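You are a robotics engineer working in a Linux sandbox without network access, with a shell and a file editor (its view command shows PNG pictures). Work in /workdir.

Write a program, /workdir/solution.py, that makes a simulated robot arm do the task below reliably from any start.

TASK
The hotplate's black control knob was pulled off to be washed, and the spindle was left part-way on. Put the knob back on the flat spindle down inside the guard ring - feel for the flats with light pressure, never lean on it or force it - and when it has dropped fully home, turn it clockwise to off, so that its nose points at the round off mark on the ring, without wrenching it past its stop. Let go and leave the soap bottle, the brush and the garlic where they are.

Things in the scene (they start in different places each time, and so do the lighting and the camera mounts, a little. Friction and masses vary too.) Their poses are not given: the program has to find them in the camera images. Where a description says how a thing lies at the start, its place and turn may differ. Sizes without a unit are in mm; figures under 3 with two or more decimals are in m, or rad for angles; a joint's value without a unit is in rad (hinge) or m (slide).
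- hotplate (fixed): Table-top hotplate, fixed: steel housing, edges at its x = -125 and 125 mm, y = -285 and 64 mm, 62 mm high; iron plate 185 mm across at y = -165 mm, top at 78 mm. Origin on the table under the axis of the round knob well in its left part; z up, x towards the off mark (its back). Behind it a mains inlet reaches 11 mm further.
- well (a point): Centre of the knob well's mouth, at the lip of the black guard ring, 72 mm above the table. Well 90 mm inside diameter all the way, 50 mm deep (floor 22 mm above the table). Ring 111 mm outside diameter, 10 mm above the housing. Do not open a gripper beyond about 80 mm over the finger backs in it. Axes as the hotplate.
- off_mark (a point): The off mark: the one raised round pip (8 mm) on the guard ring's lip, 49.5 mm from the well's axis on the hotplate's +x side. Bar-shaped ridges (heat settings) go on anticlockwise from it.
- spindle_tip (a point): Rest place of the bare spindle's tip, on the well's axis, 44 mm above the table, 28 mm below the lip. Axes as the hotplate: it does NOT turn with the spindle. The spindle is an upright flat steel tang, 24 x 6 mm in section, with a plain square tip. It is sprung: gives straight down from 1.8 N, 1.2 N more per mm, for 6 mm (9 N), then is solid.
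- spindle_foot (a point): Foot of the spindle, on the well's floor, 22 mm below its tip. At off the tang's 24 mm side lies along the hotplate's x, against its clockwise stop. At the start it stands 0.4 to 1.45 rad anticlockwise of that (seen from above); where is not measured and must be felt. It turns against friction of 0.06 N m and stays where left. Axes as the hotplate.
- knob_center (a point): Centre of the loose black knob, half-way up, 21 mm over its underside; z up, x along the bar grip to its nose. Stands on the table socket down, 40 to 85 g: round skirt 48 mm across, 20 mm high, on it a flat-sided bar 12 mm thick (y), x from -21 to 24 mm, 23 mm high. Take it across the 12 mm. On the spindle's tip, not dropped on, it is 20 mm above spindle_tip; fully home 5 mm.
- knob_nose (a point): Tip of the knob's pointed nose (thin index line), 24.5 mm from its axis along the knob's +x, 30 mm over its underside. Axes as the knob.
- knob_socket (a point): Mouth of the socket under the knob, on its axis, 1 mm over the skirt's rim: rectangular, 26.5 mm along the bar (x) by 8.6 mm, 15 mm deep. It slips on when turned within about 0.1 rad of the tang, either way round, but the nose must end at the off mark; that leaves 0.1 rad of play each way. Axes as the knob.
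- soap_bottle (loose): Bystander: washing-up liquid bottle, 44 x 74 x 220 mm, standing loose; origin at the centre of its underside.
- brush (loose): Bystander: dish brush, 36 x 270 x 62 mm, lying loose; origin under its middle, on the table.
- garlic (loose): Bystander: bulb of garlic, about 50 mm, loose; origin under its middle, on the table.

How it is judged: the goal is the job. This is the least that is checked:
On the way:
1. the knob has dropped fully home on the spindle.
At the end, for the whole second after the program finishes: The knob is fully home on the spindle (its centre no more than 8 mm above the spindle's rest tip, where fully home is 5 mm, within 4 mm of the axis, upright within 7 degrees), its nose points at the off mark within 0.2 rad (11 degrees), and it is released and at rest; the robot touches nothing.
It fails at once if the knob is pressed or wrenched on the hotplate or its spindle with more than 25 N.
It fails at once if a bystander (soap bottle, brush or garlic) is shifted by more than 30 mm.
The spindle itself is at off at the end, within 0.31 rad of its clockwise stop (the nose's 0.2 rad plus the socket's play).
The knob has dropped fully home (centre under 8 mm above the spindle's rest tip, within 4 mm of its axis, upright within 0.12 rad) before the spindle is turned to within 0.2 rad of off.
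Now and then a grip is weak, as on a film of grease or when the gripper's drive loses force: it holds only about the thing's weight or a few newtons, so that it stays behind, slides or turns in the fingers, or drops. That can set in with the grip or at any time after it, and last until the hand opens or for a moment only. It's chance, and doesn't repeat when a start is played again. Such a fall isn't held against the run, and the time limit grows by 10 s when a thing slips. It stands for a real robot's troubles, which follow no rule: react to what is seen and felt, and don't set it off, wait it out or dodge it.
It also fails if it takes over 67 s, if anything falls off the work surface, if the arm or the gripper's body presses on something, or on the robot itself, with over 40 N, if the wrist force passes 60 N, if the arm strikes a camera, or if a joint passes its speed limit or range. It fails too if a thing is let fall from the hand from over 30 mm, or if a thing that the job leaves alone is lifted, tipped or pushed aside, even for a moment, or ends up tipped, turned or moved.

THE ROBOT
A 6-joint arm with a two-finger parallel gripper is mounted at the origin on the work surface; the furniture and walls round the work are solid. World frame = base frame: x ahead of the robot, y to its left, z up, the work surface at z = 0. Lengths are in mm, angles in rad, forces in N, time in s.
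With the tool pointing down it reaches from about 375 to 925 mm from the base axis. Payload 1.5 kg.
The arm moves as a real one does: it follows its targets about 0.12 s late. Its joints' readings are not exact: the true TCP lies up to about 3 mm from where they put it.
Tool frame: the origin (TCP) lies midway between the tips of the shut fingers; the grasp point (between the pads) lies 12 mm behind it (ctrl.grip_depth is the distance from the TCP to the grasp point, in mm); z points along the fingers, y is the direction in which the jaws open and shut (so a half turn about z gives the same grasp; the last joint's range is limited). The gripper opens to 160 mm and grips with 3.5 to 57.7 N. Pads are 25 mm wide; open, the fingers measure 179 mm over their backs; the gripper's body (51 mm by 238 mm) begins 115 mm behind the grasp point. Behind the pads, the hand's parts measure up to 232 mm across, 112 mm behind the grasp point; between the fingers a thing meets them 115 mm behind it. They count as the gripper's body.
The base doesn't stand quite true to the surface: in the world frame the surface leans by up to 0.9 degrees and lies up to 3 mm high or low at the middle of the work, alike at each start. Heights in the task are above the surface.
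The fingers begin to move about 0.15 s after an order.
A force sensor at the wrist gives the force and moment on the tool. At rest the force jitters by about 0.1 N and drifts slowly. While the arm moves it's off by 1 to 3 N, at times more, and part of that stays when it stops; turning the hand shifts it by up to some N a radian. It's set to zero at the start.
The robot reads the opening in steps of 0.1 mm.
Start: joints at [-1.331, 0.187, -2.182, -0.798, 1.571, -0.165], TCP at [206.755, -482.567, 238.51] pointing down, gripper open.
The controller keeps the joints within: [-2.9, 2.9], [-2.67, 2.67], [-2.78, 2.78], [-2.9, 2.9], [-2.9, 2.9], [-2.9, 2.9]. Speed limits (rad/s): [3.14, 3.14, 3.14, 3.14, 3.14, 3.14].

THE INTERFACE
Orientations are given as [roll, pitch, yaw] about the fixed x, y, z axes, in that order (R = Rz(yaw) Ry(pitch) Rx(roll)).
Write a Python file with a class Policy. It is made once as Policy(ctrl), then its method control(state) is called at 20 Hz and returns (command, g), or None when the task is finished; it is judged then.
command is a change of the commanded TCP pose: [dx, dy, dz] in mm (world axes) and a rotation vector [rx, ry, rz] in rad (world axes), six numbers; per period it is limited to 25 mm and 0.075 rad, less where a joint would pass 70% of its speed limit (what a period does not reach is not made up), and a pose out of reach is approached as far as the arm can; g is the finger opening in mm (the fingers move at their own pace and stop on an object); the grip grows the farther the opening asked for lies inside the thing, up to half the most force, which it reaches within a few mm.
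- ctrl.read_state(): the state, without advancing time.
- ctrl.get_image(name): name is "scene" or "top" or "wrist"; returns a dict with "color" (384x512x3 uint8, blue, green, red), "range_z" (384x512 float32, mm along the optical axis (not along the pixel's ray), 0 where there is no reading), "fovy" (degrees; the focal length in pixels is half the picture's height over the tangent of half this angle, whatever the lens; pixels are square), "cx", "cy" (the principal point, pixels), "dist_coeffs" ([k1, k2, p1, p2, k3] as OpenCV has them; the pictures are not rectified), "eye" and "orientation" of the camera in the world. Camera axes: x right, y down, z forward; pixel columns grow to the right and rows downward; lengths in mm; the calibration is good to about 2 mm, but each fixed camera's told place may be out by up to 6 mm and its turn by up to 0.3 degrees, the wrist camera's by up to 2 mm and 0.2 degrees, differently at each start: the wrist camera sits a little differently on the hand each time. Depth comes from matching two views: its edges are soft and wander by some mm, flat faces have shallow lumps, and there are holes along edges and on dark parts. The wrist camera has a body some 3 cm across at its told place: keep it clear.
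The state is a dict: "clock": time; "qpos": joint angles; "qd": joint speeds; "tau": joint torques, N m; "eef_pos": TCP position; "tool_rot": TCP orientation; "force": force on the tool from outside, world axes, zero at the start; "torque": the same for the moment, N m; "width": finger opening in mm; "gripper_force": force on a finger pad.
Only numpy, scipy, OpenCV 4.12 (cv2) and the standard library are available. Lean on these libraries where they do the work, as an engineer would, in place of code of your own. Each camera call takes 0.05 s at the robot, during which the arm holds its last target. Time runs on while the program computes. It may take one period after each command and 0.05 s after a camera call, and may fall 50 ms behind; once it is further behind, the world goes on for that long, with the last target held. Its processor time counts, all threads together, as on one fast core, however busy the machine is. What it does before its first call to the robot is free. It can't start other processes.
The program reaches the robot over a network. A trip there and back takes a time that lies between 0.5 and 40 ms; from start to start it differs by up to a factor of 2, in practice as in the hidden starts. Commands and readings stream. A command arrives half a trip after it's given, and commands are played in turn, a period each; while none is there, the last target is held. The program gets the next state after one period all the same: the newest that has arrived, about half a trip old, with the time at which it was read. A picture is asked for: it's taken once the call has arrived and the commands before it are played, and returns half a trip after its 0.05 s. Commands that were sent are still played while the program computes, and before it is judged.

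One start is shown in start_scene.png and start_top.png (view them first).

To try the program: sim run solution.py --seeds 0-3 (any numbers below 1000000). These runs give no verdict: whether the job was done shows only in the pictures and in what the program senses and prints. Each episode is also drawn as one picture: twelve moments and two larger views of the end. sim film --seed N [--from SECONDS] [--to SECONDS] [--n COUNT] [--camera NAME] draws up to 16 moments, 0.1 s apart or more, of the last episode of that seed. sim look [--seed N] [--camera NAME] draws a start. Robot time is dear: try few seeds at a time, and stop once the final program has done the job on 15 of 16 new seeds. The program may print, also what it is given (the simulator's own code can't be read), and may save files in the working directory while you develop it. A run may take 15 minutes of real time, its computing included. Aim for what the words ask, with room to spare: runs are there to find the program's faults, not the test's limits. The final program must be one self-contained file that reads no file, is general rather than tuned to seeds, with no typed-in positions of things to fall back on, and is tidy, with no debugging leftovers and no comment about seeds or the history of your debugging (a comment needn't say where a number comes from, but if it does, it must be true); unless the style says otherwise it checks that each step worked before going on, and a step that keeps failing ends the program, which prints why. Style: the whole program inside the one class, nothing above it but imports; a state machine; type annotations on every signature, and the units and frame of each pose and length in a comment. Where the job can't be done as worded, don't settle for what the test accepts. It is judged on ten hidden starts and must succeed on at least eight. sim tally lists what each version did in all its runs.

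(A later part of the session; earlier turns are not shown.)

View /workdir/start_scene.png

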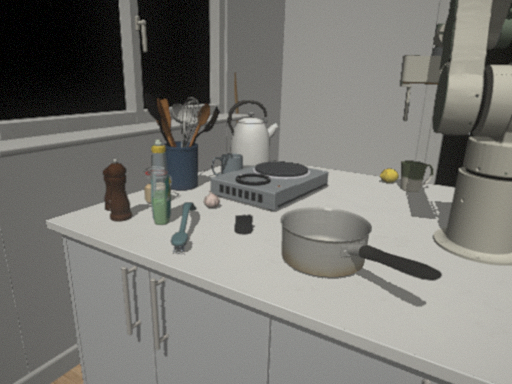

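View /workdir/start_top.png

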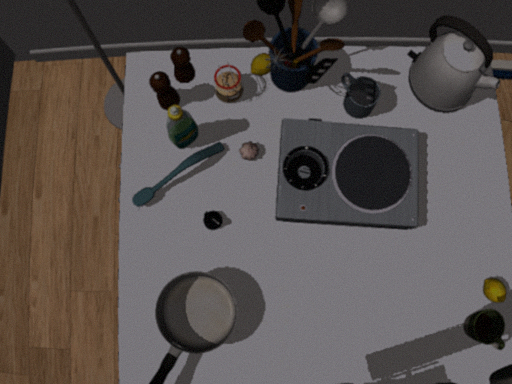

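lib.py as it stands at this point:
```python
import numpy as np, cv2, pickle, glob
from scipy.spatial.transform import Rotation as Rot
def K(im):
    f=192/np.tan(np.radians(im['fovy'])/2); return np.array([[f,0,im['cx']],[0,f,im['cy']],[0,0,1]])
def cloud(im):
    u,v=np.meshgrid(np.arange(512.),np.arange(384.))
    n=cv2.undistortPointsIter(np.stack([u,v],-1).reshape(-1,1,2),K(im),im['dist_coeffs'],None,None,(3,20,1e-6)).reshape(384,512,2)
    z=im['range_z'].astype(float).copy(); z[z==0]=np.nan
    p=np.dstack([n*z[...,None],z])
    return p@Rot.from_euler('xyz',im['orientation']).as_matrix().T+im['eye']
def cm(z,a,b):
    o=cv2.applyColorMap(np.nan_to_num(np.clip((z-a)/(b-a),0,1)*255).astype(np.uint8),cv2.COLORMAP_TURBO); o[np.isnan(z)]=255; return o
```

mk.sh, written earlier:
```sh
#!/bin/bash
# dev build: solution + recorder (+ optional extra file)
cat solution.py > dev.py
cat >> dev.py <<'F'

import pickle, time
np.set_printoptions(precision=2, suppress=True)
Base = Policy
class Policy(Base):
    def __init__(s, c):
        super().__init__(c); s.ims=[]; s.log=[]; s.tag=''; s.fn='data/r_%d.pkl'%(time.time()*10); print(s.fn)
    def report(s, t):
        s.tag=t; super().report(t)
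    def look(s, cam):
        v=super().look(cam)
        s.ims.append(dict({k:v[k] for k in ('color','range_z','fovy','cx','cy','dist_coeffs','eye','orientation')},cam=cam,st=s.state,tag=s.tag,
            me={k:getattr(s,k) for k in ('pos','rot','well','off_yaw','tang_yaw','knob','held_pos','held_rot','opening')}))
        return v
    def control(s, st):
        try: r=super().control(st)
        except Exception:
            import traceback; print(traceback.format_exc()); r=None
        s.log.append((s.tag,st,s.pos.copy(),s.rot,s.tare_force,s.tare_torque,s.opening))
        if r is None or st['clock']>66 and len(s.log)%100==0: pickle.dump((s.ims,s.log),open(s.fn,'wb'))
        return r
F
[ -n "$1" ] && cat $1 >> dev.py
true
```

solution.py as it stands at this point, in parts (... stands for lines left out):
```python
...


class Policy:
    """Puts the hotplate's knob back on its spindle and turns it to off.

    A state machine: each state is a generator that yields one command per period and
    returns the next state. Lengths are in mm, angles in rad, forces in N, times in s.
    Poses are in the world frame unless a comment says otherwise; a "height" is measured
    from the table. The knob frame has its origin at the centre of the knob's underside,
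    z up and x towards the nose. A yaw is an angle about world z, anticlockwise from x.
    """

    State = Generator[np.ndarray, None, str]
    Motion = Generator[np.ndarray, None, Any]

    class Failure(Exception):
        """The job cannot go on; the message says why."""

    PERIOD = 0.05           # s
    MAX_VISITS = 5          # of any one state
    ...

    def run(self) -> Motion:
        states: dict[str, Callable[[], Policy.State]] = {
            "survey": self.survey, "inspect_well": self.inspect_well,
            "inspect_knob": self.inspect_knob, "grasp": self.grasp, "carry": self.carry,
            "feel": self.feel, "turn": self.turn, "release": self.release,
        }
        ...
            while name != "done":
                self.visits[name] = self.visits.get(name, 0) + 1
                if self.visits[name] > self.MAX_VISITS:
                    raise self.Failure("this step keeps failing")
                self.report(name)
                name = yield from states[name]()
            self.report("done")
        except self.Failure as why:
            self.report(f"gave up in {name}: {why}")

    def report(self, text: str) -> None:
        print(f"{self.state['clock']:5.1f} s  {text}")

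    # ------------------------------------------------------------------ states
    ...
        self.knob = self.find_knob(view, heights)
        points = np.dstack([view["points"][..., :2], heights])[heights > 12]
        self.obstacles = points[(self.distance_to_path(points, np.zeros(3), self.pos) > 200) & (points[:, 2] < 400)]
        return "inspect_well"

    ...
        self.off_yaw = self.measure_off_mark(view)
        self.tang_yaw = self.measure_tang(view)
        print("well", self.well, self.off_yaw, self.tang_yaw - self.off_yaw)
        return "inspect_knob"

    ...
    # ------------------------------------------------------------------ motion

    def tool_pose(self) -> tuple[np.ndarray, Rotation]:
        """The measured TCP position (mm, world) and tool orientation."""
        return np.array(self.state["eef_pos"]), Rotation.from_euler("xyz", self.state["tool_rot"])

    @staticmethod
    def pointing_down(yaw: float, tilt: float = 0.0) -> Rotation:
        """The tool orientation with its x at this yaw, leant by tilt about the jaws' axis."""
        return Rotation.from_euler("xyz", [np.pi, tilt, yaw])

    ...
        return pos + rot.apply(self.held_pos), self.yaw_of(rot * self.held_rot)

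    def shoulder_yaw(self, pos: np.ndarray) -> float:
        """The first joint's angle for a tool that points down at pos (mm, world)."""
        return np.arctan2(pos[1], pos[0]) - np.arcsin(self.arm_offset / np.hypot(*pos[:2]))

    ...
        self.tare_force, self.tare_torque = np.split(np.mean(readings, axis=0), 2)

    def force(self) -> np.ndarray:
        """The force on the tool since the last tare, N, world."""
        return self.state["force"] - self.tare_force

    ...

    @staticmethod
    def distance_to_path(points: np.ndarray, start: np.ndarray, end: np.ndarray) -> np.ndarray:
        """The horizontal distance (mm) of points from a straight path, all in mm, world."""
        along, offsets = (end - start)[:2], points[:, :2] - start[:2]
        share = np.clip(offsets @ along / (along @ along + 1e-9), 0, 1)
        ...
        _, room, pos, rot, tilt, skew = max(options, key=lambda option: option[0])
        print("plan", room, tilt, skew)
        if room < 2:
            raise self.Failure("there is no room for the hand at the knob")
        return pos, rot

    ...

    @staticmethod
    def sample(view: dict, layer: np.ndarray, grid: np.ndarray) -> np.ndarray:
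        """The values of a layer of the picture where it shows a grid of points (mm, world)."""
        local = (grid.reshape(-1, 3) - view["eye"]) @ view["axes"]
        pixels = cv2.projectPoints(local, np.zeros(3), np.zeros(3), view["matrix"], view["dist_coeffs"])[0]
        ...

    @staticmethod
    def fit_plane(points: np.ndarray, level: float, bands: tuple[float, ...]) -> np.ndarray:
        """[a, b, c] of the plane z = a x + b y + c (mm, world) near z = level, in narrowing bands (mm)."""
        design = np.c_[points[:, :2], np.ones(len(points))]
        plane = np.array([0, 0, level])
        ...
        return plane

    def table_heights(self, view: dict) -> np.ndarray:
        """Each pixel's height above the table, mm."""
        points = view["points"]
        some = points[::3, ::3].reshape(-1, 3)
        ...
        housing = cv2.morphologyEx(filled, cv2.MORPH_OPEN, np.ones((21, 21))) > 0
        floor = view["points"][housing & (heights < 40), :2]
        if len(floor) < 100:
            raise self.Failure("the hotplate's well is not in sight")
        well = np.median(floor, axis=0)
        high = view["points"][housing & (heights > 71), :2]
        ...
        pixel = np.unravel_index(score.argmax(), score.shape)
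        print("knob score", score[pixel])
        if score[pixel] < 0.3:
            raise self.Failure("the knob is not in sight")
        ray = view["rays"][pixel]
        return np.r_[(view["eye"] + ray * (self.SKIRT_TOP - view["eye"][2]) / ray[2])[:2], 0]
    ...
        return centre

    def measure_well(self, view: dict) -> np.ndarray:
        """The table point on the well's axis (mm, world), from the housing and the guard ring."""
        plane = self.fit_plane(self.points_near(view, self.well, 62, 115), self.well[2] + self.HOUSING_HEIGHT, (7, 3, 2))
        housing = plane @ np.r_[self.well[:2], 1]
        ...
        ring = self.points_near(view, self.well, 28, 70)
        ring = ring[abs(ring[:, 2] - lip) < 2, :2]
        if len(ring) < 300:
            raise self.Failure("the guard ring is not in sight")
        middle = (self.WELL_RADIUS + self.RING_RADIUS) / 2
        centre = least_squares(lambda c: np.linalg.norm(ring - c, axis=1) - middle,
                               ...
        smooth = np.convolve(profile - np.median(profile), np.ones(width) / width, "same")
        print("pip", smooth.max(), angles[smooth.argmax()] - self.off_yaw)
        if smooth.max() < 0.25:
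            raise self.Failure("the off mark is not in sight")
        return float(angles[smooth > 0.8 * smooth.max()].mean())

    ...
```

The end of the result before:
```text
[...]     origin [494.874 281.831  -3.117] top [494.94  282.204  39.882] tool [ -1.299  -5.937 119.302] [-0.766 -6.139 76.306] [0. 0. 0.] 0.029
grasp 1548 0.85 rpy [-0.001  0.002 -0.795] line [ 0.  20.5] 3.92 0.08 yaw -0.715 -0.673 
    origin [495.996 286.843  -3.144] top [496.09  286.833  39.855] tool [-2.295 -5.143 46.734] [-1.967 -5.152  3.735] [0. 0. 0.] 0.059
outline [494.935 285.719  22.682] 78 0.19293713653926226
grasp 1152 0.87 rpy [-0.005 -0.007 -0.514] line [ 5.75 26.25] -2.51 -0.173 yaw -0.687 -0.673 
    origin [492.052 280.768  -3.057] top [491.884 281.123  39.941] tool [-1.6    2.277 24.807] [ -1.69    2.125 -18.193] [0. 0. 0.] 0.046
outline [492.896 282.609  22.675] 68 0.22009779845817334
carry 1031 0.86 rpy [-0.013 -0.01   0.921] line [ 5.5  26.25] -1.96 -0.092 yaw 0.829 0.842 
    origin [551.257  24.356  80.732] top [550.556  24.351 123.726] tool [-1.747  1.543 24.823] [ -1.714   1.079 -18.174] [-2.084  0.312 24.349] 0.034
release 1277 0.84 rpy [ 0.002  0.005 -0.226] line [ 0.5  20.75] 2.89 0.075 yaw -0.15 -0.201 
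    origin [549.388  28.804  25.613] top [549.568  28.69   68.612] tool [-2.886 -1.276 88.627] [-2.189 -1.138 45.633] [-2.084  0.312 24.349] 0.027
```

```bash
cd /workdir; python3 - <<'E'
from lib import *
ims,l=pickle.load(open('data/r_17992140239.pkl','rb'))
l=[x for x in l if 26<x[1]['clock']<31]
F=np.array([x[1]['force'] for x in l]);M=np.array([x[1]['torque'] for x in l])
print(np.polyfit(M[:,0],F[:,1],1)[0]**-1,np.polyfit(M[:,1],F[:,0],1)[0]**-1, M[::5,2].round(3))
E
cat > solution.py <<'E'
from typing import Any, Callable, Generator, Optional

import cv2
import numpy as np
from scipy.optimize import least_squares
from scipy.spatial import cKDTree
from scipy.spatial.transform import Rotation


class Policy:
    """Puts the hotplate's knob back on its spindle and turns it to off.

    A state machine: each state is a generator that yields one command per period and
    returns the name of the next state.

        survey > inspect_well > inspect_knob > grasp > carry > align > lower > turn > check
        lower > feel > lower      the knob rests on the spindle and has yet to drop on
        search > inspect_knob     the knob has left the fingers
        check > grasp             the knob is not home, or not at off

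    Lengths are in mm, angles in rad, forces in N, times in s. Poses are in the world frame
    unless a comment says otherwise; a "height" is measured from the table. The knob frame has
    its origin at the centre of the knob's underside, z up and x towards the nose. A yaw is an
    angle about world z, anticlockwise from x.
    """

    State = Generator[np.ndarray, None, str]
    Motion = Generator[np.ndarray, None, Any]
    Pose = tuple[np.ndarray, Rotation]

    class Failure(Exception):
        """The job cannot go on; the message says why."""

    PERIOD = 0.05               # s
    MAX_VISITS = 8              # to any one state

    # Hotplate: heights in mm above the table, radii in mm from the well's axis.
    FLOOR_HEIGHT = 22.0
    TIP_HEIGHT = 44.0
    HOUSING_HEIGHT = 62.0
    LIP_HEIGHT = 72.0
    PLATE_HEIGHT = 78.0
    WELL_RADIUS = 45.0
    RING_RADIUS = 55.5
    PIP_RADIUS = 49.5
    TANG_RANGE = (0.4, 1.45)    # rad anticlockwise of off, at the start
    PLAY = 0.1                  # rad each way, of the socket on the tang

    # Knob: mm, knob frame.
    SKIRT_RADIUS = 24.0
    SKIRT_TOP = 20.0
    BAR_TOP = 43.0
    BAR_WIDTH = 12.0
    LINE_MIDDLE = 13.0          # x of the middle of the index line on the bar's top
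    # Heights of the knob's underside, mm above the table.
    HOME = 28.0
    ON_TIP = 43.0
    HOVER = 82.0

    # Robot.
    START_TCP = (206.755, -482.567, 238.51)     # mm, world: the arm's target at the start
    WRIST_RANGE = 2.84          # rad, the part of the last joint's range that is used
    SENSOR_REACH = 275.0        # mm from the force sensor to the TCP, along tool z
    LOOK_HEIGHT = 92.0          # mm of the TCP above the skirt's top, for a close look
    OPEN = 34.0                 # mm between the pads
    SHUT = 4.0                  # mm between the pads, asked for when gripping the bar
    TIP_GAP = 3.0               # mm from the finger tips down to the skirt's top
    FIRM_GRIP = 15.0            # N on a pad
    PRESS = 4.0                 # N, the light pressure on the spindle
    MAX_TWIST = 0.18            # N m on the spindle

    def __init__(self, ctrl: Any) -> None:
        self.ctrl = ctrl
        self.state: dict = {}
        self.rays: dict[str, np.ndarray] = {}   # per camera: pixel rays, camera frame, z = 1
        self.opening = 2 * self.OPEN            # mm, asked of the fingers
        self.pos = np.array(self.START_TCP)     # commanded TCP position, mm, world
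        self.rot = Rotation.identity()          # commanded tool orientation, world
        self.arm_offset = 0.0                   # mm of the arm's plane from the base axis
        self.tare_force = np.zeros(3)           # N, world
        self.tare_torque = np.zeros(3)          # N m, world
        self.obstacles = np.zeros((0, 3))       # points on things seen from overhead, mm, world
        self.nearby = np.zeros((0, 3))          # points round the knob seen from the wrist, mm, world
        self.well = np.zeros(3)                 # table point on the well's axis, mm, world
        self.off_yaw = 0.0                      # of the off mark from the well's axis
        self.tang_yaw = 0.0                     # of the spindle's long side
        self.knob_pos = np.zeros(3)             # knob frame as last known, mm, world
        self.knob_rot = Rotation.identity()
        self.held_pos = np.zeros(3)             # knob frame in the hand, mm, tool frame
        self.held_rot = Rotation.identity()
        self.misses = 0                         # searches for the flats that found nothing
        self.machine = self.run()

    def control(self, state: dict) -> Optional[tuple[np.ndarray, float]]:
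        self.state = state
        try:
            return next(self.machine), self.opening
        except StopIteration:
            return None

    def run(self) -> Motion:
        states: dict[str, Callable[[], Policy.State]] = {
            state.__name__: state for state in (
                self.survey, self.inspect_well, self.inspect_knob, self.grasp, self.carry, self.align,
                self.lower, self.feel, self.turn, self.check, self.search)}
        visits = dict.fromkeys(states, 0)
        name = "survey"
        try:
            while name != "done":
                visits[name] += 1
                if visits[name] > self.MAX_VISITS:
                    raise self.Failure("this step keeps failing")
                self.report(name)
                name = yield from states[name]()
            self.report("done")
        except self.Failure as why:
            self.report(f"gave up in {name}: {why}")

    def report(self, text: str) -> None:
        print(f"{self.state['clock']:5.1f} s  {text}")

    # ------------------------------------------------------------------ states

    def survey(self) -> State:
        """Finds the hotplate, the knob and everything to keep clear of, from overhead."""
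        pos, rot = self.tool_pose()
        self.rot = self.pointing_down(self.yaw_of(rot))
        self.arm_offset = np.hypot(*pos[:2]) * np.sin(np.arctan2(pos[1], pos[0]) - self.state["qpos"][0])
        yield from self.wait(self.PERIOD)
        view = self.look("top")
        heights = self.table_heights(view)
        self.well, self.off_yaw = self.find_hotplate(view, heights)
        self.knob_pos = self.find_knob(view, heights)
        points = np.dstack([view["points"][..., :2], heights])[(heights > 12) & (heights < 400)]
        on_arm = self.distance_to_path(points, np.zeros(3), self.pos) < 200
        self.obstacles = points[~on_arm & (self.distance_across(points, self.knob_pos) > 36)]
        return "inspect_well"

    def inspect_well(self) -> State:
        """Measures the well's axis, the off mark and how the tang looks to stand."""
        rot = self.pointing_down(self.off_yaw + np.mean(self.TANG_RANGE))
        yield from self.travel(self.well + [0, 0, self.SKIRT_TOP + self.LOOK_HEIGHT], rot)
        yield from self.settle(1.5)
        view = self.look("wrist")
        self.well = self.measure_well(view)
        self.off_yaw = self.measure_off_mark(view)
        self.tang_yaw = self.measure_tang(view)
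        return "inspect_knob"

    def inspect_knob(self) -> State:
        """Measures the loose knob's pose from close above it."""
        self.opening = self.OPEN
        rot = self.pointing_down(self.yaw_of(self.rot))
        yield from self.travel(self.knob_pos + [0, 0, self.SKIRT_TOP + self.LOOK_HEIGHT], rot)
        yield from self.settle(1.5)
        return "grasp" if self.measure_loose_knob(self.look("wrist")) else "search"

    def grasp(self) -> State:
        """Takes the knob across its bar and checks the grip."""
        pos, rot = self.plan_grasp()
        axis = rot.apply([0, 0, 1])
        above = pos + axis * (self.pos[2] - pos[2]) / axis[2]
        yield from self.move(np.r_[pos[:2], self.pos[2]], self.pointing_down(self.yaw_of(rot)))
        yield from self.move(above, rot)
        yield from self.move(pos - 26 * axis, rot)
        yield from self.settle(2.0)
        yield from self.tare()
        for step in self.move(pos, rot, speed=45):
            yield step
            if np.linalg.norm(self.force()) > 7:
                self.report("the fingers met something on the way down")
                yield from self.move(above, rot)
                return "inspect_knob"
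        yield from self.wait(0.1)
        for _ in range(2):
            self.opening = self.SHUT
            yield from self.wait(0.6)
            if self.holding() and self.state["gripper_force"] > self.FIRM_GRIP:
                break
            self.report("the grip is not firm")
            self.opening = self.OPEN
            yield from self.wait(0.5)
        else:
            yield from self.move(above, rot)
            return "inspect_knob"
        self.held_pos = rot.inv().apply(self.knob_pos - pos)
        self.held_rot = rot.inv() * self.knob_rot
        self.measure_held_knob(self.look("wrist"))
        return "lower" if self.is_home(self.knob_pos, self.knob_rot) else "carry"

    def carry(self) -> State:
        """Brings the knob over the well, turned as the tang looks."""
        pos, rot = self.tool_for_knob(self.well + [0, 0, self.HOVER], self.tang_yaw)
        for stage in (self.move(np.r_[self.pos[:2], max(self.level_for(pos, rot), self.pos[2])], self.rot),
                      self.travel(pos, rot), self.settle(0.7)):
            for step in stage:
                yield step
                if self.holding():
                    self.knob_pos = self.knob_for_tool(*self.tool_pose())[0]
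            if not self.holding():
                return "search"
        return "align"

    def align(self) -> State:
        """Centres the knob over the spindle, with the ring and the held knob in one picture."""
        view = self.look("wrist")
        self.well = self.measure_well(view)
        if not self.measure_held_knob(view):
            self.report("the knob cannot be made out in the fingers")
        yield from self.move(*self.tool_for_knob(self.well + [0, 0, self.HOVER - 4], self.tang_yaw))
        yield from self.wait(0.2)
        yield from self.tare()
        return "lower"

    def lower(self) -> State:
        """Lowers the knob until it presses lightly, and looks how far down it got."""
        target, yaw = self.knob_for_tool(self.pos, self.rot)
        pressed = 0
        while pressed < 4:
            if not self.holding():
                yield self.command(self.tool_pose()[0] + [0, 0, 2], self.rot)
                self.knob_pos = self.well.copy()
                return "search"
            force, height = self.force(), target[2] - self.well[2]
            if height < self.HOME - 14:
                raise self.Failure("the knob meets no spindle")
            if height > self.ON_TIP + 8 and force[2] < 1.5 and self.state["gripper_force"] > self.FIRM_GRIP:
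                target[2] -= 1.6
            else:
                target[2] += self.keep_pressure(force, self.PRESS)
            if height < self.ON_TIP - 2:
                target[:2] += self.give_way(force)
            pressed = pressed + 1 if force[2] > 0.7 * self.PRESS else 0
            yield self.command(*self.tool_for_knob(target, yaw))
        self.measure_held_knob(self.look("wrist"))
        pos, yaw = self.knob_for_tool(*self.tool_pose())
        return "turn" if pos[2] - self.well[2] < self.HOME + 0.5 else "feel"

    def feel(self) -> State:
        """Twists and circles the knob under light pressure until the sprung tang jumps into it."""
        target, yaw = self.knob_for_tool(self.pos, self.rot)
        start = self.knob_for_tool(*self.tool_pose())[0][2]
        on_tip = start - self.well[2] > self.ON_TIP - 4.5
        if on_tip:
            target[:2] = self.well[:2]
            yield from self.move(*self.tool_for_knob(target, yaw), speed=10)
        for shift, twist in self.search_pattern(yaw, on_tip):
            force = self.force()
            pos, seen_yaw = self.knob_for_tool(*self.tool_pose())
            if force[2] < 0.35 * self.PRESS or pos[2] < start - 3 or not self.holding():
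                yield self.command(*self.tool_for_knob(self.knob_for_tool(self.pos, self.rot)[0], seen_yaw))
                return "lower"
            target[2] += self.keep_pressure(force, self.PRESS)
            if not on_tip:
                target[:2] += self.give_way(force)
            yield self.command(*self.tool_for_knob(target + np.r_[shift, 0], yaw + twist))
        self.misses += 1
        if self.misses == 3:
            raise self.Failure("the knob will not drop onto the spindle")
        return "carry"

    def turn(self) -> State:
        """Turns the seated knob to off, yielding sideways, and unloads it."""
        target, yaw = self.knob_for_tool(self.pos, self.rot)
        # Taking up most of the play brings the spindle close to its stop without loading it.
        end = self.off_yaw - 0.6 * self.PLAY
        twist = 0.0
        while yaw > end:
            twist += 0.5 * (self.twist() - twist)
            if twist > self.MAX_TWIST or abs(self.state["width"] - self.BAR_WIDTH) > 1.5:
                self.report("the knob resists turning")
                yaw = self.knob_for_tool(*self.tool_pose())[1] + 0.02
                break
            force = self.force()
            target += np.r_[self.give_way(force), self.keep_pressure(force, 0.6 * self.PRESS)]
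            yaw = max(end, yaw - self.PERIOD * np.clip(2.0 * (yaw - end), 0.12, 0.6))
            yield self.command(*self.tool_for_knob(target, yaw))
        self.tang_yaw = yaw + self.PLAY
        for tick in range(20):
            force = self.force()
            target += np.r_[self.give_way(force), 0.5 * self.keep_pressure(force, 1.0)]
            if tick > 5 and yaw < self.off_yaw - 0.01:
                yaw += 0.01
            yield self.command(*self.tool_for_knob(target, yaw))
        return "check"

    def check(self) -> State:
        """Lets go, draws back and looks whether the knob is home with its nose at the off mark."""
        self.opening = self.OPEN
        yield from self.wait(0.5)
        self.knob_pos = self.well + [0, 0, self.HOME]
        yield from self.move(np.r_[self.pos[:2], self.well[2] + self.SKIRT_TOP + self.LOOK_HEIGHT], self.rot, speed=120)
        yield from self.settle(1.5)
        view = self.look("wrist")
        self.well = self.measure_well(view)
        if not self.measure_loose_knob(view):
            return "search"
        error = self.wrap(self.yaw_of(self.knob_rot) - self.off_yaw)
        above = self.knob_pos[2] - self.well[2] - self.HOME
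        self.report(f"knob {above:+.1f} mm from home, nose {error:+.2f} rad from off")
        return "done" if self.is_home(self.knob_pos, self.knob_rot) and abs(error) < 0.12 else "grasp"

    def search(self) -> State:
        """Looks for the knob, from higher up, round where it was last known."""
        yield from self.move(np.r_[self.pos[:2], max(self.pos[2], self.well[2] + 190)], self.rot)
        self.opening = 2 * self.OPEN
        rot = self.pointing_down(self.yaw_of(self.rot))
        for back in (20, 130):
            spot = self.knob_pos[:2] - back * rot.apply([1, 0, 0])[:2]
            spot *= max(1.0, 400 / np.linalg.norm(spot))
            yield from self.travel(np.r_[spot, self.well[2] + 190], rot)
            yield from self.settle(2.0)
            found = self.find_dropped_knob(self.look("wrist"))
            if found is not None:
                self.knob_pos = found
                return "inspect_knob"
        raise self.Failure("the knob is nowhere to be seen")

    # ------------------------------------------------------------------ geometry

    @staticmethod
    def wrap(angle: Any) -> Any:
        return (angle + np.pi) % (2 * np.pi) - np.pi

    @staticmethod
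    def pointing_down(yaw: float, tilt: float = 0.0) -> Rotation:
        """The tool orientation with its x at this yaw, leant by tilt about the jaws' axis."""
        return Rotation.from_euler("xyz", [np.pi, tilt, yaw])

    @staticmethod
    def yaw_of(rot: Rotation) -> float:
        x = rot.apply([1, 0, 0])
        return float(np.arctan2(x[1], x[0]))

    @staticmethod
    def lean_of(rot: Rotation) -> float:
        """The angle of a frame's z from straight up."""
        return float(np.arccos(np.clip(rot.apply([0, 0, 1])[2], -1, 1)))

    @staticmethod
    def distance_across(points: np.ndarray, centre: np.ndarray) -> np.ndarray:
        """The horizontal distance (mm) of points from centre, all in mm, world."""
        return np.hypot(points[..., 0] - centre[0], points[..., 1] - centre[1])

    @staticmethod
    def distance_to_path(points: np.ndarray, start: np.ndarray, end: np.ndarray) -> np.ndarray:
        """The horizontal distance (mm) of points from a straight path, all in mm, world."""
        along, offsets = (end - start)[:2], points[:, :2] - start[:2]
        share = np.clip(offsets @ along / (along @ along + 1e-9), 0, 1)
        return np.linalg.norm(offsets - share[:, None] * along, axis=1)

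    def tool_pose(self) -> Pose:
        """The measured TCP position (mm, world) and tool orientation."""
        return np.array(self.state["eef_pos"]), Rotation.from_euler("xyz", self.state["tool_rot"])

    def tool_for_knob(self, pos: np.ndarray, yaw: float) -> Pose:
        """The tool pose (mm, world) that holds the knob upright at pos (mm, world) with this yaw."""
        rot = Rotation.from_euler("z", yaw) * self.held_rot.inv()
        return pos - rot.apply(self.held_pos), rot

    def knob_for_tool(self, pos: np.ndarray, rot: Rotation) -> tuple[np.ndarray, float]:
        """The held knob's position (mm, world) and yaw for a tool pose (mm, world)."""
        return pos + rot.apply(self.held_pos), self.off_yaw + self.wrap(self.yaw_of(rot * self.held_rot) - self.off_yaw)

    def shoulder_yaw(self, pos: np.ndarray) -> float:
        """The first joint's angle for a tool that points down at pos (mm, world)."""
        return np.arctan2(pos[1], pos[0]) - np.arcsin(self.arm_offset / np.hypot(*pos[:2]))

    def is_home(self, pos: np.ndarray, rot: Rotation) -> bool:
        """Whether a knob at this pose (mm, world) is fully on the spindle, the right way round."""
        return bool(self.distance_across(pos, self.well) < 6 and abs(pos[2] - self.well[2] - self.HOME) < 2.2
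                    and self.lean_of(rot) < 0.1 and abs(self.wrap(self.yaw_of(rot) - self.off_yaw)) < 2.0)

    def plan_grasp(self) -> Pose:
        """The plainest grasp of the bar (mm, world) that the wrist and the surroundings allow.

        The hand may lean about the jaws' axis to clear something tall, and may come down a little
        askew where the last joint runs out of range: the pads then turn the knob as they shut.
        """
        if self.lean_of(self.knob_rot) > 0.9:
            raise self.Failure("the knob has fallen over")
        away = self.distance_across(self.obstacles, self.knob_pos)
        points = np.vstack([self.obstacles[(away > 65) & (away < 280)], self.nearby])
        # Finger tips, fingers, body and camera as boxes in the tool frame (mm) that are open
        # towards the wrist: centre x and y, half sizes x and y, and the z of the front.
        boxes = np.array([[0, 0, 13, self.OPEN / 2 + 11, 0], [0, 0, 16, self.OPEN / 2 + 24, -50],
                          [0, 0, 27, 119, -122], [45, 8, 50, 35, -180]])
        shoulder = self.shoulder_yaw(self.knob_pos)
        best, best_score = None, -np.inf
        for tilt in (0, 0.2, -0.2, 0.35, -0.35, 0.5, -0.5):
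            for skew in (0, 0.15, -0.15, 0.31, -0.31):
                rot = self.knob_rot * self.pointing_down(skew, tilt)
                cost = 4 * (np.pi - self.lean_of(rot)) + 2 * abs(skew)
                if abs(self.wrap(self.yaw_of(rot) - shoulder)) > self.WRIST_RANGE or 15 - cost <= best_score:
                    continue
                pos = self.knob_pos + self.knob_rot.apply([0, 0, self.SKIRT_TOP + self.TIP_GAP + 12.5 * abs(np.sin(tilt))])
                local = rot.inv().apply(points - pos)[:, None]
                outside = np.dstack([abs(local[..., :2] - boxes[:, :2]) - boxes[:, 2:4], local[..., 2] - boxes[:, 4]])
                room = np.linalg.norm(np.maximum(outside, 0), axis=2).min(initial=15)
                if room > 1 and room - cost > best_score:
                    best, best_score = (pos, rot), room - cost
                    print("plan", room, tilt, skew)
        if best is None:
            raise self.Failure("there is no room for the hand at the knob")
        return best

    def search_pattern(self, yaw: float, on_tip: bool) -> list[tuple[np.ndarray, float]]:
        """Period by period, the shift (mm, world x and y) and twist from yaw with which to feel.

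        First a sweep to either side, over the tang's whole range once a search has missed, then a
        spiral with a small twist. A knob that is already part-way on only gets the small twist.
        """
        times = np.arange(0, 8 if on_tip else 2, self.PERIOD)
        angles = 7.0 * np.sqrt(times) * on_tip
        spiral = zip(0.17 * (angles * [np.cos(angles), np.sin(angles)]).T, 0.07 * np.sin(2 * np.pi * times))
        if not on_tip:
            return list(spiral)
        low, high = self.off_yaw + np.array(self.TANG_RANGE) - yaw if self.misses else (-0.16, 0.16)
        corners = np.array([0, high, low, 0])
        passed = np.r_[0, np.cumsum(abs(np.diff(corners)))]
        sweep = np.interp(np.arange(0, passed[-1], 0.4 * self.PERIOD), passed, corners)
        return [(np.zeros(2), twist) for twist in sweep] + list(spiral)

    # ------------------------------------------------------------------ motion and touch

    def command(self, pos: np.ndarray, rot: Rotation) -> np.ndarray:
        """The command that takes the arm's target to pos (mm, world) and rot."""
        step = np.r_[pos - self.pos, (rot * self.rot.inv()).as_rotvec()]
        self.pos, self.rot = np.array(pos, float), rot
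        return step

    def wait(self, seconds: float) -> Motion:
        for _ in range(round(seconds / self.PERIOD)):
            yield np.zeros(6)

    def move(self, pos: np.ndarray, rot: Rotation, speed: float = 400.0) -> Motion:
        """A straight move to pos (mm, world) at up to speed (mm/s), turning the way the wrist allows."""
        start, first, last = self.pos, self.rot.as_euler("xyz"), rot.as_euler("xyz")
        change = self.wrap(last - first)
        here, there = self.shoulder_yaw(start), self.shoulder_yaw(pos)
        change[2] = there + self.wrap(last[2] - there) - here - self.wrap(first[2] - here)
        distance, angle = np.linalg.norm(pos - start), np.linalg.norm(change)
        seconds = max(np.pi / 2 * distance / speed, np.pi / 2 * angle / 1.3, np.sqrt(distance / 220), np.sqrt(angle))
        for phase in np.linspace(0, np.pi, int(np.ceil(seconds / self.PERIOD)) + 1)[1:]:
            share = (1 - np.cos(phase)) / 2
            yield self.command(start + share * (pos - start), Rotation.from_euler("xyz", first + share * change))

    def level_for(self, pos: np.ndarray, rot: Rotation) -> float:
        """The TCP's z (mm, world) at which fingers, knob and body clear the way to pos (mm, world)."""
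        away, tops = self.distance_to_path(self.obstacles, self.pos, pos), self.obstacles[:, 2]
        lean = np.pi - min(self.lean_of(rot), self.lean_of(self.rot))
        return max(pos[2], tops[away < 45].max(initial=0) + 30,
                   tops[away < 145 + 125 * lean].max(initial=0) - 98 + 70 * lean)

    def travel(self, pos: np.ndarray, rot: Rotation) -> Motion:
        """Goes up, across and down to pos (mm, world), over whatever is in the way."""
        level = self.level_for(pos, rot)
        if level > self.pos[2] + 3:
            yield from self.move(np.r_[self.pos[:2], level], self.rot)
        yield from self.move(np.r_[pos[:2], level], rot)
        yield from self.move(pos, rot)

    def settle(self, tolerance: float) -> Motion:
        """Waits, for a second at most, until the TCP stays within tolerance (mm) of its target."""
        near = 0
        for _ in range(20):
            yield np.zeros(6)
            near = near + 1 if np.linalg.norm(self.state["eef_pos"] - self.pos) < tolerance else 0
            if near >= 3:
                return

    def tare(self) -> Motion:
        readings = []
        for _ in range(4):
            yield np.zeros(6)
            readings.append(np.r_[self.state["force"], self.state["torque"]])
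        self.tare_force, self.tare_torque = np.split(np.mean(readings, axis=0), 2)

    def force(self) -> np.ndarray:
        """The force on the tool since the last tare, N, world."""
        return self.state["force"] - self.tare_force

    def twist(self) -> float:
        """The moment on the held knob about its upright axis since the last tare, N m, anticlockwise."""
        lever = self.rot.apply([0, 0, self.SENSOR_REACH]) / 1000
        return float((self.state["torque"] - self.tare_torque - np.cross(lever, self.force()))[2])

    def holding(self) -> bool:
        """Whether the shut fingers have the bar between them."""
        return abs(self.state["width"] - self.BAR_WIDTH) < 3

    @staticmethod
    def keep_pressure(force: np.ndarray, wanted: float) -> float:
        """The step (mm, world z) towards pressing down with the wanted force (N)."""
        return float(np.clip(0.15 * (force[2] - wanted), -0.6, 1.5))

    @staticmethod
    def give_way(force: np.ndarray) -> np.ndarray:
        """The step (mm, world x and y) that yields to a sideways force (N, world)."""
        size = np.linalg.norm(force[:2]) + 1e-9
        return force[:2] / size * np.clip(0.05 * (size - 0.8), 0, 0.4)

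    # ------------------------------------------------------------------ vision

    def look(self, camera: str) -> dict:
        """A picture, with its "gray" levels and its "points" (mm, world; NaN where there is no depth)."""
        view = dict(self.ctrl.get_image(camera))
        rows, cols = view["range_z"].shape
        focal = rows / 2 / np.tan(np.radians(view["fovy"]) / 2)
        view["matrix"] = np.array([[focal, 0, view["cx"]], [0, focal, view["cy"]], [0, 0, 1]])
        view["axes"] = Rotation.from_euler("xyz", view["orientation"]).as_matrix()
        if camera not in self.rays:
            pixels = np.dstack(np.meshgrid(np.arange(cols), np.arange(rows))).reshape(-1, 1, 2)
            flat = cv2.undistortPoints(pixels.astype(np.float32), view["matrix"], view["dist_coeffs"])
            self.rays[camera] = np.dstack([flat.reshape(rows, cols, 2), np.ones((rows, cols))])
        view["rays"] = self.rays[camera] @ view["axes"].T
        depth = np.where(view["range_z"] > 0, view["range_z"], np.nan)
        view["points"] = view["eye"] + view["rays"] * depth[..., None]
        view["gray"] = cv2.cvtColor(view["color"], cv2.COLOR_BGR2GRAY).astype(np.float32)
        return view

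    @staticmethod
    def sample(view: dict, layer: np.ndarray, grid: np.ndarray) -> np.ndarray:
        """The values of a layer of the picture where it shows a grid of points (mm, world)."""
        local = (grid.reshape(-1, 3) - view["eye"]) @ view["axes"]
        pixels = cv2.projectPoints(local, np.zeros(3), np.zeros(3), view["matrix"], view["dist_coeffs"])[0]
        pixels = pixels.reshape(*grid.shape[:2], 2).astype(np.float32)
        return cv2.remap(layer.astype(np.float32), pixels, None, cv2.INTER_LINEAR)

    def points_near(self, view: dict, centre: np.ndarray, inner: float, outer: float) -> np.ndarray:
        """The points (mm, world) between two horizontal distances (mm) from centre (mm, world)."""
        away = self.distance_across(view["points"], centre)
        return view["points"][(away >= inner) & (away < outer)]

    def face_points(self, view: dict, centre: np.ndarray, radius: float, darker_than: float = 256) -> np.ndarray:
        """The wrist picture's points (mm, world) within radius (mm) of centre, less soft edges and the hand."""
        depth = view["range_z"]
        smooth = cv2.morphologyEx(depth, cv2.MORPH_GRADIENT, np.ones((3, 3))) < 0.02 * depth
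        points = view["points"][smooth & (view["gray"] < darker_than) & (self.distance_across(view["points"], centre) < radius)]
        pos, rot = self.tool_pose()
        x, y, z = rot.inv().apply(points - pos).T
        fingers = (abs(x) < 17 - 0.1 * z) & (abs(y) > self.state["width"] / 2 - 2) & (z < 4)
        return points[~fingers & ~((abs(x) < 45) & (z < -40))]

    def off_scenery(self, points: np.ndarray) -> np.ndarray:
        """Those points (mm, world) that lie neither on the table nor on the hotplate."""
        radius, height = self.distance_across(points, self.well), points[:, 2] - self.well[2]
        x, y = Rotation.from_euler("z", -self.off_yaw).apply(points - self.well).T[:2]
        ground = np.select(
            [radius < 13.5, radius < self.WELL_RADIUS - 4, radius < self.RING_RADIUS + 3,
             np.hypot(x, y + 165) < 97, (abs(x) < 130) & (y > -290) & (y < 69)],
            [self.TIP_HEIGHT - 2, self.FLOOR_HEIGHT + 2, self.LIP_HEIGHT, self.PLATE_HEIGHT, self.HOUSING_HEIGHT], 2.0)
        return points[height > ground + 4]

    def fit_plane(self, points: np.ndarray, level: float, bands: tuple[float, ...]) -> np.ndarray:
        """[a, b, c] of the plane z = a x + b y + c (mm, world) near z = level, in narrowing bands (mm)."""
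        design = np.c_[points[:, :2], np.ones(len(points))]
        plane = np.array([0, 0, level])
        for band in bands:
            near = abs(design @ plane - points[:, 2]) < band
            if near.sum() < 200:
                raise self.Failure("the table or the hotplate's housing is not in sight")
            plane = np.linalg.lstsq(design[near], points[near, 2], rcond=None)[0]
        return plane

    def table_heights(self, view: dict) -> np.ndarray:
        """Each pixel's height above the table, mm."""
        points = view["points"]
        some = points[::3, ::3].reshape(-1, 3)
        plane = self.fit_plane(some[np.isfinite(some[:, 2])], 0.0, (22, 10, 6, 4))
        return points[..., 2] - points[..., :2] @ plane[:2] - plane[2]

    def find_hotplate(self, view: dict, heights: np.ndarray) -> tuple[np.ndarray, float]:
        """Roughly, from overhead: the table point on the well's axis (mm, world) and the yaw of off."""
        raised = ((heights > self.HOUSING_HEIGHT - 12) & (heights < self.PLATE_HEIGHT + 12)).astype(np.uint8)
        raised = cv2.morphologyEx(raised, cv2.MORPH_CLOSE, np.ones((3, 3)))
        raised = cv2.morphologyEx(raised, cv2.MORPH_OPEN, np.ones((3, 3)))
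        contours = cv2.findContours(raised, cv2.RETR_EXTERNAL, cv2.CHAIN_APPROX_NONE)[0]
        filled = cv2.drawContours(np.zeros_like(raised), [max(contours, key=cv2.contourArea)], 0, 1, -1)
        housing = cv2.morphologyEx(filled, cv2.MORPH_OPEN, np.ones((21, 21))) > 0
        floor = view["points"][housing & (heights < self.TIP_HEIGHT), :2]
        if len(floor) < 100:
            raise self.Failure("the hotplate's well is not in sight")
        well = np.median(floor, axis=0)
        high = view["points"][housing & (heights > self.LIP_HEIGHT), :2]
        across = well - np.median(high[self.distance_across(high, well) > self.RING_RADIUS + 12], axis=0)
        return np.r_[well, 0], np.arctan2(across[1], across[0]) - np.pi / 2

    def find_knob(self, view: dict, heights: np.ndarray) -> np.ndarray:
        """Roughly, from overhead: the knob's position (mm, world), a low lump darker than all round it."""
        shade = np.log(view["gray"] + 5)
        soft = cv2.blur(shade, (5, 5))
        around = np.min([np.roll(soft, (round(15 * np.sin(angle)), round(15 * np.cos(angle))), (0, 1))
                         for angle in np.arange(8) * np.pi / 4], axis=0)
        score = cv2.blur(shade, (31, 31)) + around - 2 * cv2.blur(shade, (11, 11))
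        known = np.nan_to_num(heights, nan=self.SKIRT_TOP)
        level, lowest = cv2.blur(known, (9, 9)), cv2.erode(known, np.ones((25, 25)))
        score[(level < 10) | (level > self.BAR_TOP) | (lowest > 8)] = -np.inf
        pixel = np.unravel_index(score.argmax(), score.shape)
        if score[pixel] < 0.5:
            raise self.Failure("the knob is not in sight")
        ray = view["rays"][pixel]
        return np.r_[(view["eye"] + ray * (self.SKIRT_TOP - view["eye"][2]) / ray[2])[:2], 0]

    def find_dropped_knob(self, view: dict) -> Optional[np.ndarray]:
        """Roughly, from the wrist: the knob's position (mm, world), a dark lump that was not there before."""
        points = self.off_scenery(self.face_points(view, self.knob_pos, 260, 0.6 * np.percentile(view["gray"], 75)))
        points = points[points[:, 2] < self.well[2] + self.PLATE_HEIGHT + 55]
        strange = cKDTree(self.obstacles).query(points, distance_upper_bound=13)[0] > 13
        points = points[strange | (self.distance_across(points, self.well) < self.WELL_RADIUS)]
        if len(points) < 60:
            return None
        lump = points[max(cKDTree(points).query_ball_point(points[::5], 30), key=len)]
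        if len(lump) < 60:
            return None
        return np.r_[lump[:, :2].mean(axis=0), np.percentile(lump[:, 2], 95) - self.BAR_TOP]

    def measure_well(self, view: dict) -> np.ndarray:
        """The table point on the well's axis (mm, world), from the housing and the guard ring."""
        plane = self.fit_plane(self.points_near(view, self.well, 62, 115), self.well[2] + self.HOUSING_HEIGHT, (7, 3, 2))
        housing = plane @ np.r_[self.well[:2], 1]
        lip = housing + self.LIP_HEIGHT - self.HOUSING_HEIGHT
        ring = self.points_near(view, self.well, 30, 70)
        ring = ring[abs(ring[:, 2] - lip) < 2, :2]
        if len(ring) < 300:
            raise self.Failure("the guard ring is not in sight")
        centre = least_squares(lambda c: self.distance_across(ring, c) - (self.WELL_RADIUS + self.RING_RADIUS) / 2,
                               self.well[:2], loss="soft_l1", f_scale=3).x
        # The ring's dark outline is sharper than its depth. It is the ring's foot on the side
        # that faces the camera and its lip elsewhere.
        radius = self.RING_RADIUS - 1
        angles = np.linspace(0, 2 * np.pi, 120, endpoint=False)
        spokes = np.c_[np.cos(angles), np.sin(angles)]
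        for span in (5, 3):
            radii = np.arange(radius - span, radius + span, 0.25)
            levels = np.where(spokes @ (view["eye"][:2] - centre) > radius, housing, lip)
            grid = np.dstack([centre + spokes[:, None] * radii[:, None], np.repeat(levels[:, None], len(radii), 1)])
            slope = cv2.GaussianBlur(np.gradient(self.sample(view, view["gray"], grid), axis=1), (9, 1), 2)
            edge = slope.argmax(axis=1)
            hidden = (self.sample(view, view["points"][..., 2], grid) > lip + 6).any(axis=1)
            good = (slope.max(axis=1) > 1) & (edge > 0) & (edge < len(radii) - 1) & ~hidden
            rim = grid[good, edge[good], :2]
            if len(rim) < 40:
                break
            fit = least_squares(lambda c: self.distance_across(rim, c) - c[2], np.r_[centre, radius],
                                loss="cauchy", f_scale=0.4).x
            centre, radius = fit[:2], fit[2]
        return np.r_[centre, housing - self.HOUSING_HEIGHT]

    def measure_off_mark(self, view: dict) -> float:
        """The yaw of the round pip: the broad bright spot on the lip towards the hotplate's back."""
        angles = self.off_yaw + np.arange(-0.35, 0.35, 0.005)
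        radii = self.PIP_RADIUS + np.linspace(-2, 2, 5)
        spokes = np.c_[np.cos(angles), np.sin(angles), np.zeros(len(angles))]
        grid = self.well + [0, 0, self.LIP_HEIGHT + 1.5] + spokes[:, None] * radii[:, None]
        profile = np.log(self.sample(view, view["gray"], grid).mean(axis=1) + 5)
        spot = np.convolve(profile - np.median(profile), np.ones(25) / 25, "same")
        if spot.max() < 0.25:
            raise self.Failure("the off mark is not in sight")
        return float(angles[spot > 0.8 * spot.max()].mean())

    def measure_tang(self, view: dict) -> float:
        """The yaw that the tang's long side looks to have: the place to start feeling."""
        points = self.points_near(view, self.well, 0, 16)
        tip = points[abs(points[:, 2] - self.well[2] - self.TIP_HEIGHT) < 5, :2]
        middle = self.off_yaw + np.mean(self.TANG_RANGE)
        if len(tip) < 40:
            return middle
        side = np.linalg.eigh(np.cov(tip.T))[1][:, 1]
        seen = middle + self.wrap(2 * (np.arctan2(side[1], side[0]) - middle)) / 2
        return float(np.clip(seen, *(self.off_yaw + np.array(self.TANG_RANGE))))

    def knob_distance(self, local: np.ndarray) -> np.ndarray:
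        """The signed distance (mm) from the knob's surface of points in the knob frame (mm)."""
        skirt = np.c_[np.hypot(local[:, 0], local[:, 1]) - self.SKIRT_RADIUS,
                      abs(local[:, 2] - self.SKIRT_TOP / 2) - self.SKIRT_TOP / 2]
        half = (self.BAR_TOP - self.SKIRT_TOP) / 2
        bar = abs(local - [1.5, 0, self.SKIRT_TOP + half]) - [22.5, self.BAR_WIDTH / 2, half]
        return np.minimum(*(np.linalg.norm(np.maximum(part, 0), axis=1) + np.minimum(part.max(axis=1), 0)
                            for part in (skirt, bar)))

    def fit_knob(self, points: np.ndarray, pos: np.ndarray, rot: Rotation) -> tuple[float, np.ndarray, Rotation]:
        """The share of the points (mm, world) that fit the knob, and its pose (mm, world), from a guess."""
        points = points[::len(points) // 500 + 1]
        middle = np.array([0, 0, self.SKIRT_TOP])
        start = pos + rot.apply(middle)

        def pose(change: np.ndarray) -> Policy.Pose:
            turned = Rotation.from_rotvec(change[3:] / self.SKIRT_RADIUS) * rot
            return start + change[:3] - turned.apply(middle), turned

        def misfit(change: np.ndarray) -> np.ndarray:
            origin, turned = pose(change)
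            return self.knob_distance((points - origin) @ turned.as_matrix())

        fit = least_squares(misfit, np.zeros(6), loss="cauchy", f_scale=1.5, max_nfev=20, ftol=1e-3)
        return float(np.mean(abs(fit.fun) < 1.5)), *pose(fit.x)

    def fit_index_line(self, view: dict, pos: np.ndarray, rot: Rotation) -> Optional[Pose]:
        """The knob's pose (mm, world) set right by the white line on its bar, if the line is there."""
        x, y = np.meshgrid(np.arange(-30, 30, 0.25), np.arange(-7, 7.1, 0.25))
        local = np.dstack([x, y, np.full_like(x, self.BAR_TOP)])
        gray = self.sample(view, view["gray"], pos + local @ rot.as_matrix().T)
        ridge = cv2.morphologyEx(gray, cv2.MORPH_TOPHAT, np.ones((17, 1)))
        contrast = ridge / (gray - ridge + 15) * (abs(y) < 5.5)
        bright = contrast > max(0.4 * np.percentile(contrast, 99), 0.15)
        count, labels, stats, _ = cv2.connectedComponentsWithStats(bright.astype(np.uint8))
        if count < 2:
            return None
        line = labels == 1 + stats[1:, cv2.CC_STAT_AREA].argmax()
        print("  line", np.ptp(x[line]), np.percentile(contrast, 99))
        if not 15 < np.ptp(x[line]) < 25:
            return None
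        slope, offset = np.polyfit(x[line], y[line], 1, w=np.sqrt(ridge[line]))
        middle = (x[line].min() + x[line].max()) / 2
        turned = rot * Rotation.from_euler("z", np.arctan(slope) + np.pi * (middle < 0))
        mark = pos + rot.apply([middle, slope * middle + offset, self.BAR_TOP])
        if self.lean_of(turned) < 0.03:
            turned = Rotation.from_euler("z", self.yaw_of(turned))
        return mark - turned.apply([self.LINE_MIDDLE, 0, self.BAR_TOP]), turned

    def measure_loose_knob(self, view: dict) -> bool:
        """Updates the knob's pose and the points round it; False if it is not where it was thought to be."""
        seen = self.face_points(view, self.knob_pos, 200)
        points = self.off_scenery(seen)
        centre = self.knob_pos
        for radius in (36, 30, 30, 32):
            lump = points[self.distance_across(points, centre) < radius]
            if len(lump) < 120:
                return False
            centre = lump.mean(axis=0)
        top = np.percentile(lump[:, 2], 95)
        side = np.linalg.eigh(np.cov(lump[lump[:, 2] > top - 6, :2].T))[1][:, 1]
        upright = Rotation.from_euler("z", np.arctan2(side[1], side[0]))
        share, pos, rot = self.fit_knob(lump, np.r_[centre[:2], top - self.BAR_TOP], upright)
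        pose = self.fit_index_line(view, pos, rot) if share > 0.75 else None
        if pose is None:
            middle = centre - [0, 0, 10]
            guesses = (Rotation.from_euler("zyz", [spin, lean, way]) for lean in (0.6, np.pi / 2)
                       for way in np.arange(6) * np.pi / 3 for spin in (0, np.pi / 2))
            share, pos, rot = max((self.fit_knob(lump[::4], middle - guess.apply([0, 0, self.SKIRT_TOP]), guess)
                                   for guess in guesses), key=lambda fit: fit[0])
            pose = (pos, rot) if self.lean_of(rot) > 0.9 else self.fit_index_line(view, pos, rot)
        print("  loose", share, len(lump), pos, rot.as_euler("xyz"), pose and pose[0])
        if pose is None or share < 0.6:
            return False
        self.knob_pos, self.knob_rot = pose
        clear = self.knob_distance(self.knob_rot.inv().apply(seen - self.knob_pos)) > 8
        self.nearby = seen[clear & (seen[:, 2] > self.well[2] + 12)][::4]
        return True

    def measure_held_knob(self, view: dict) -> bool:
        """Updates the knob's pose in the hand; False if it cannot be made out there."""
        tool_pos, tool_rot = self.tool_pose()
        pos, rot = tool_pos + tool_rot.apply(self.held_pos), tool_rot * self.held_rot
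        points = self.off_scenery(self.face_points(view, pos, 36))
        if len(points) < 120:
            return False
        # The highest points are the bar's top, wherever it has slid to.
        pos[2] = np.percentile(points[:, 2], 85) - rot.apply([0, 0, self.BAR_TOP])[2]
        share, pos, rot = self.fit_knob(points, pos, rot)
        pose = self.fit_index_line(view, pos, rot) if share > 0.6 else None
        if pose is None:
            return False
        self.held_pos = tool_rot.inv().apply(pose[0] - tool_pos)
        # The pads hold the bar square, so the knob can only have turned about the jaws' axis.
        up = (tool_rot.inv() * pose[1]).apply([0, 0, 1])
        pitch = np.arctan2(up[0], -up[2])
        known = (self.held_rot.inv()).as_euler("xyz")[1]
        self.held_rot = self.pointing_down(0, -pitch if abs(pitch + known) > 0.03 else known).inv()
        print("  held", share, len(points), self.held_pos, pitch, known, pose[0] - self.well)
        return True
E
python3 - <<'E'
import numpy as np
from solution import *
P=Policy
for t in (0.3,-0.2):
    tool=P.pointing_down(0.7,t); held=tool.inv()*Rotation.from_euler('z',0.7)
    up=held.apply([0,0,1]); print(t,np.arctan2(up[0],-up[2]),held.inv().as_euler('xyz'))
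E
sed -i "s/'knob','held_pos'/'knob_pos','knob_rot','held_pos'/" mk.sh
cat > t4.py <<'E'
from lib import *
from solution import Policy
import time
np.set_printoptions(precision=3,suppress=True,linewidth=200)
class C:
    def get_image(s,n): return s.im
for f in ['data/r_17992140235.pkl','data/r_17992140239.pkl']:
    ims,l=pickle.load(open(f,'rb')); c=C(); p=Policy(c); print(f)
    for im in ims[2:]:
        c.im=im; p.state=im['st']; t=time.process_time(); v=p.look('wrist'); me=im['me']; p.well=me['well'];p.off_yaw=me['off_yaw']; tp,tr=p.tool_pose()
        print(im['tag'])
        if im['st']['width']>20:
            p.knob_pos=me['knob'] if im['tag']!='release' else p.well; p.measure_loose_knob(v)
        else:
            p.held_pos=np.array([0,0,23.]);p.held_rot=p.pointing_down(0).inv(); p.measure_held_knob(v)
        print('   t',time.process_time()-t)
E
python3 t4.py
```

```text
0.2659837929321273 -0.2686599443576788 [ 0.001 -0.004  0.059  0.08   0.078  0.07   0.078  0.078  0.088  0.068
  0.062  0.073  0.077  0.034  0.061 -0.    -0.003  0.    -0.001 -0.008]
0.3 -0.3 [3.14159265 0.3        0.        ]
-0.2 0.2 [ 3.14159265 -0.2         0.        ]
data/r_17992140235.pkl
inspect_knob
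  line 18.25 0.86954194
  loose 0.8918128654970761 1024 [482.147 243.328  -1.231] [ 0.008 -0.006  2.996] [483.886 240.554  -1.296]
   t 0.21354592000000006
grasp
  line 20.0 2.8550906
  loose 0.9720930232558139 1717 [482.123 242.981  -1.235] [-0.005 -0.009  2.965] [485.26  244.159  -1.363]
   t 0.4517228630000001
grasp
  line 20.25 3.1940935
  held 0.9568733153638814 1112 [ 1.74  -1.805 24.964] 0.006082974965674165 0.0 [-78.199 159.518  -0.809]
   t 0.13400155999999996
carry
  line 20.0 3.170671
  held 0.9565217391304348 1033 [ 1.601 -1.868 24.933] 0.01182759222447525 0.0 [ 0.068 -1.299 82.53 ]
   t 0.10301827799999996
data/r_17992140239.pkl
inspect_knob
  line 19.25 2.9573507
  loose 0.969758064516129 992 [492.012 282.061  -3.03 ] [0.012 0.004 2.45 ] [494.791 281.986  -2.983]
   t 0.25431382199999986
grasp
  line 20.5 3.3412318
  loose 0.972636815920398 1606 [494.623 288.572  -3.154] [0.004 0.003 2.434] [495.313 286.095  -3.106]
   t 0.2746903569999999
grasp
  line 20.25 3.6565077
  held 0.9725274725274725 1091 [-2.197 -0.11  24.85 ] 0.006121348478338698 0.0 [-56.593 256.627  -1.161]
   t 0.1823302990000002
carry
  line 20.5 4.660057
  held 0.9616935483870968 992 [-2.218 -0.149 24.717] 0.01173269369723694 0.0 [ 0.014 -1.249 82.773]
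   t 0.09284497299999961
release
  line 20.25 3.2807095
  loose 0.980561555075594 1388 [546.338  27.321  25.585] [-0.008 -0.001  3.064] [549.343  27.702  25.563]
   t 0.22535320199999997
```

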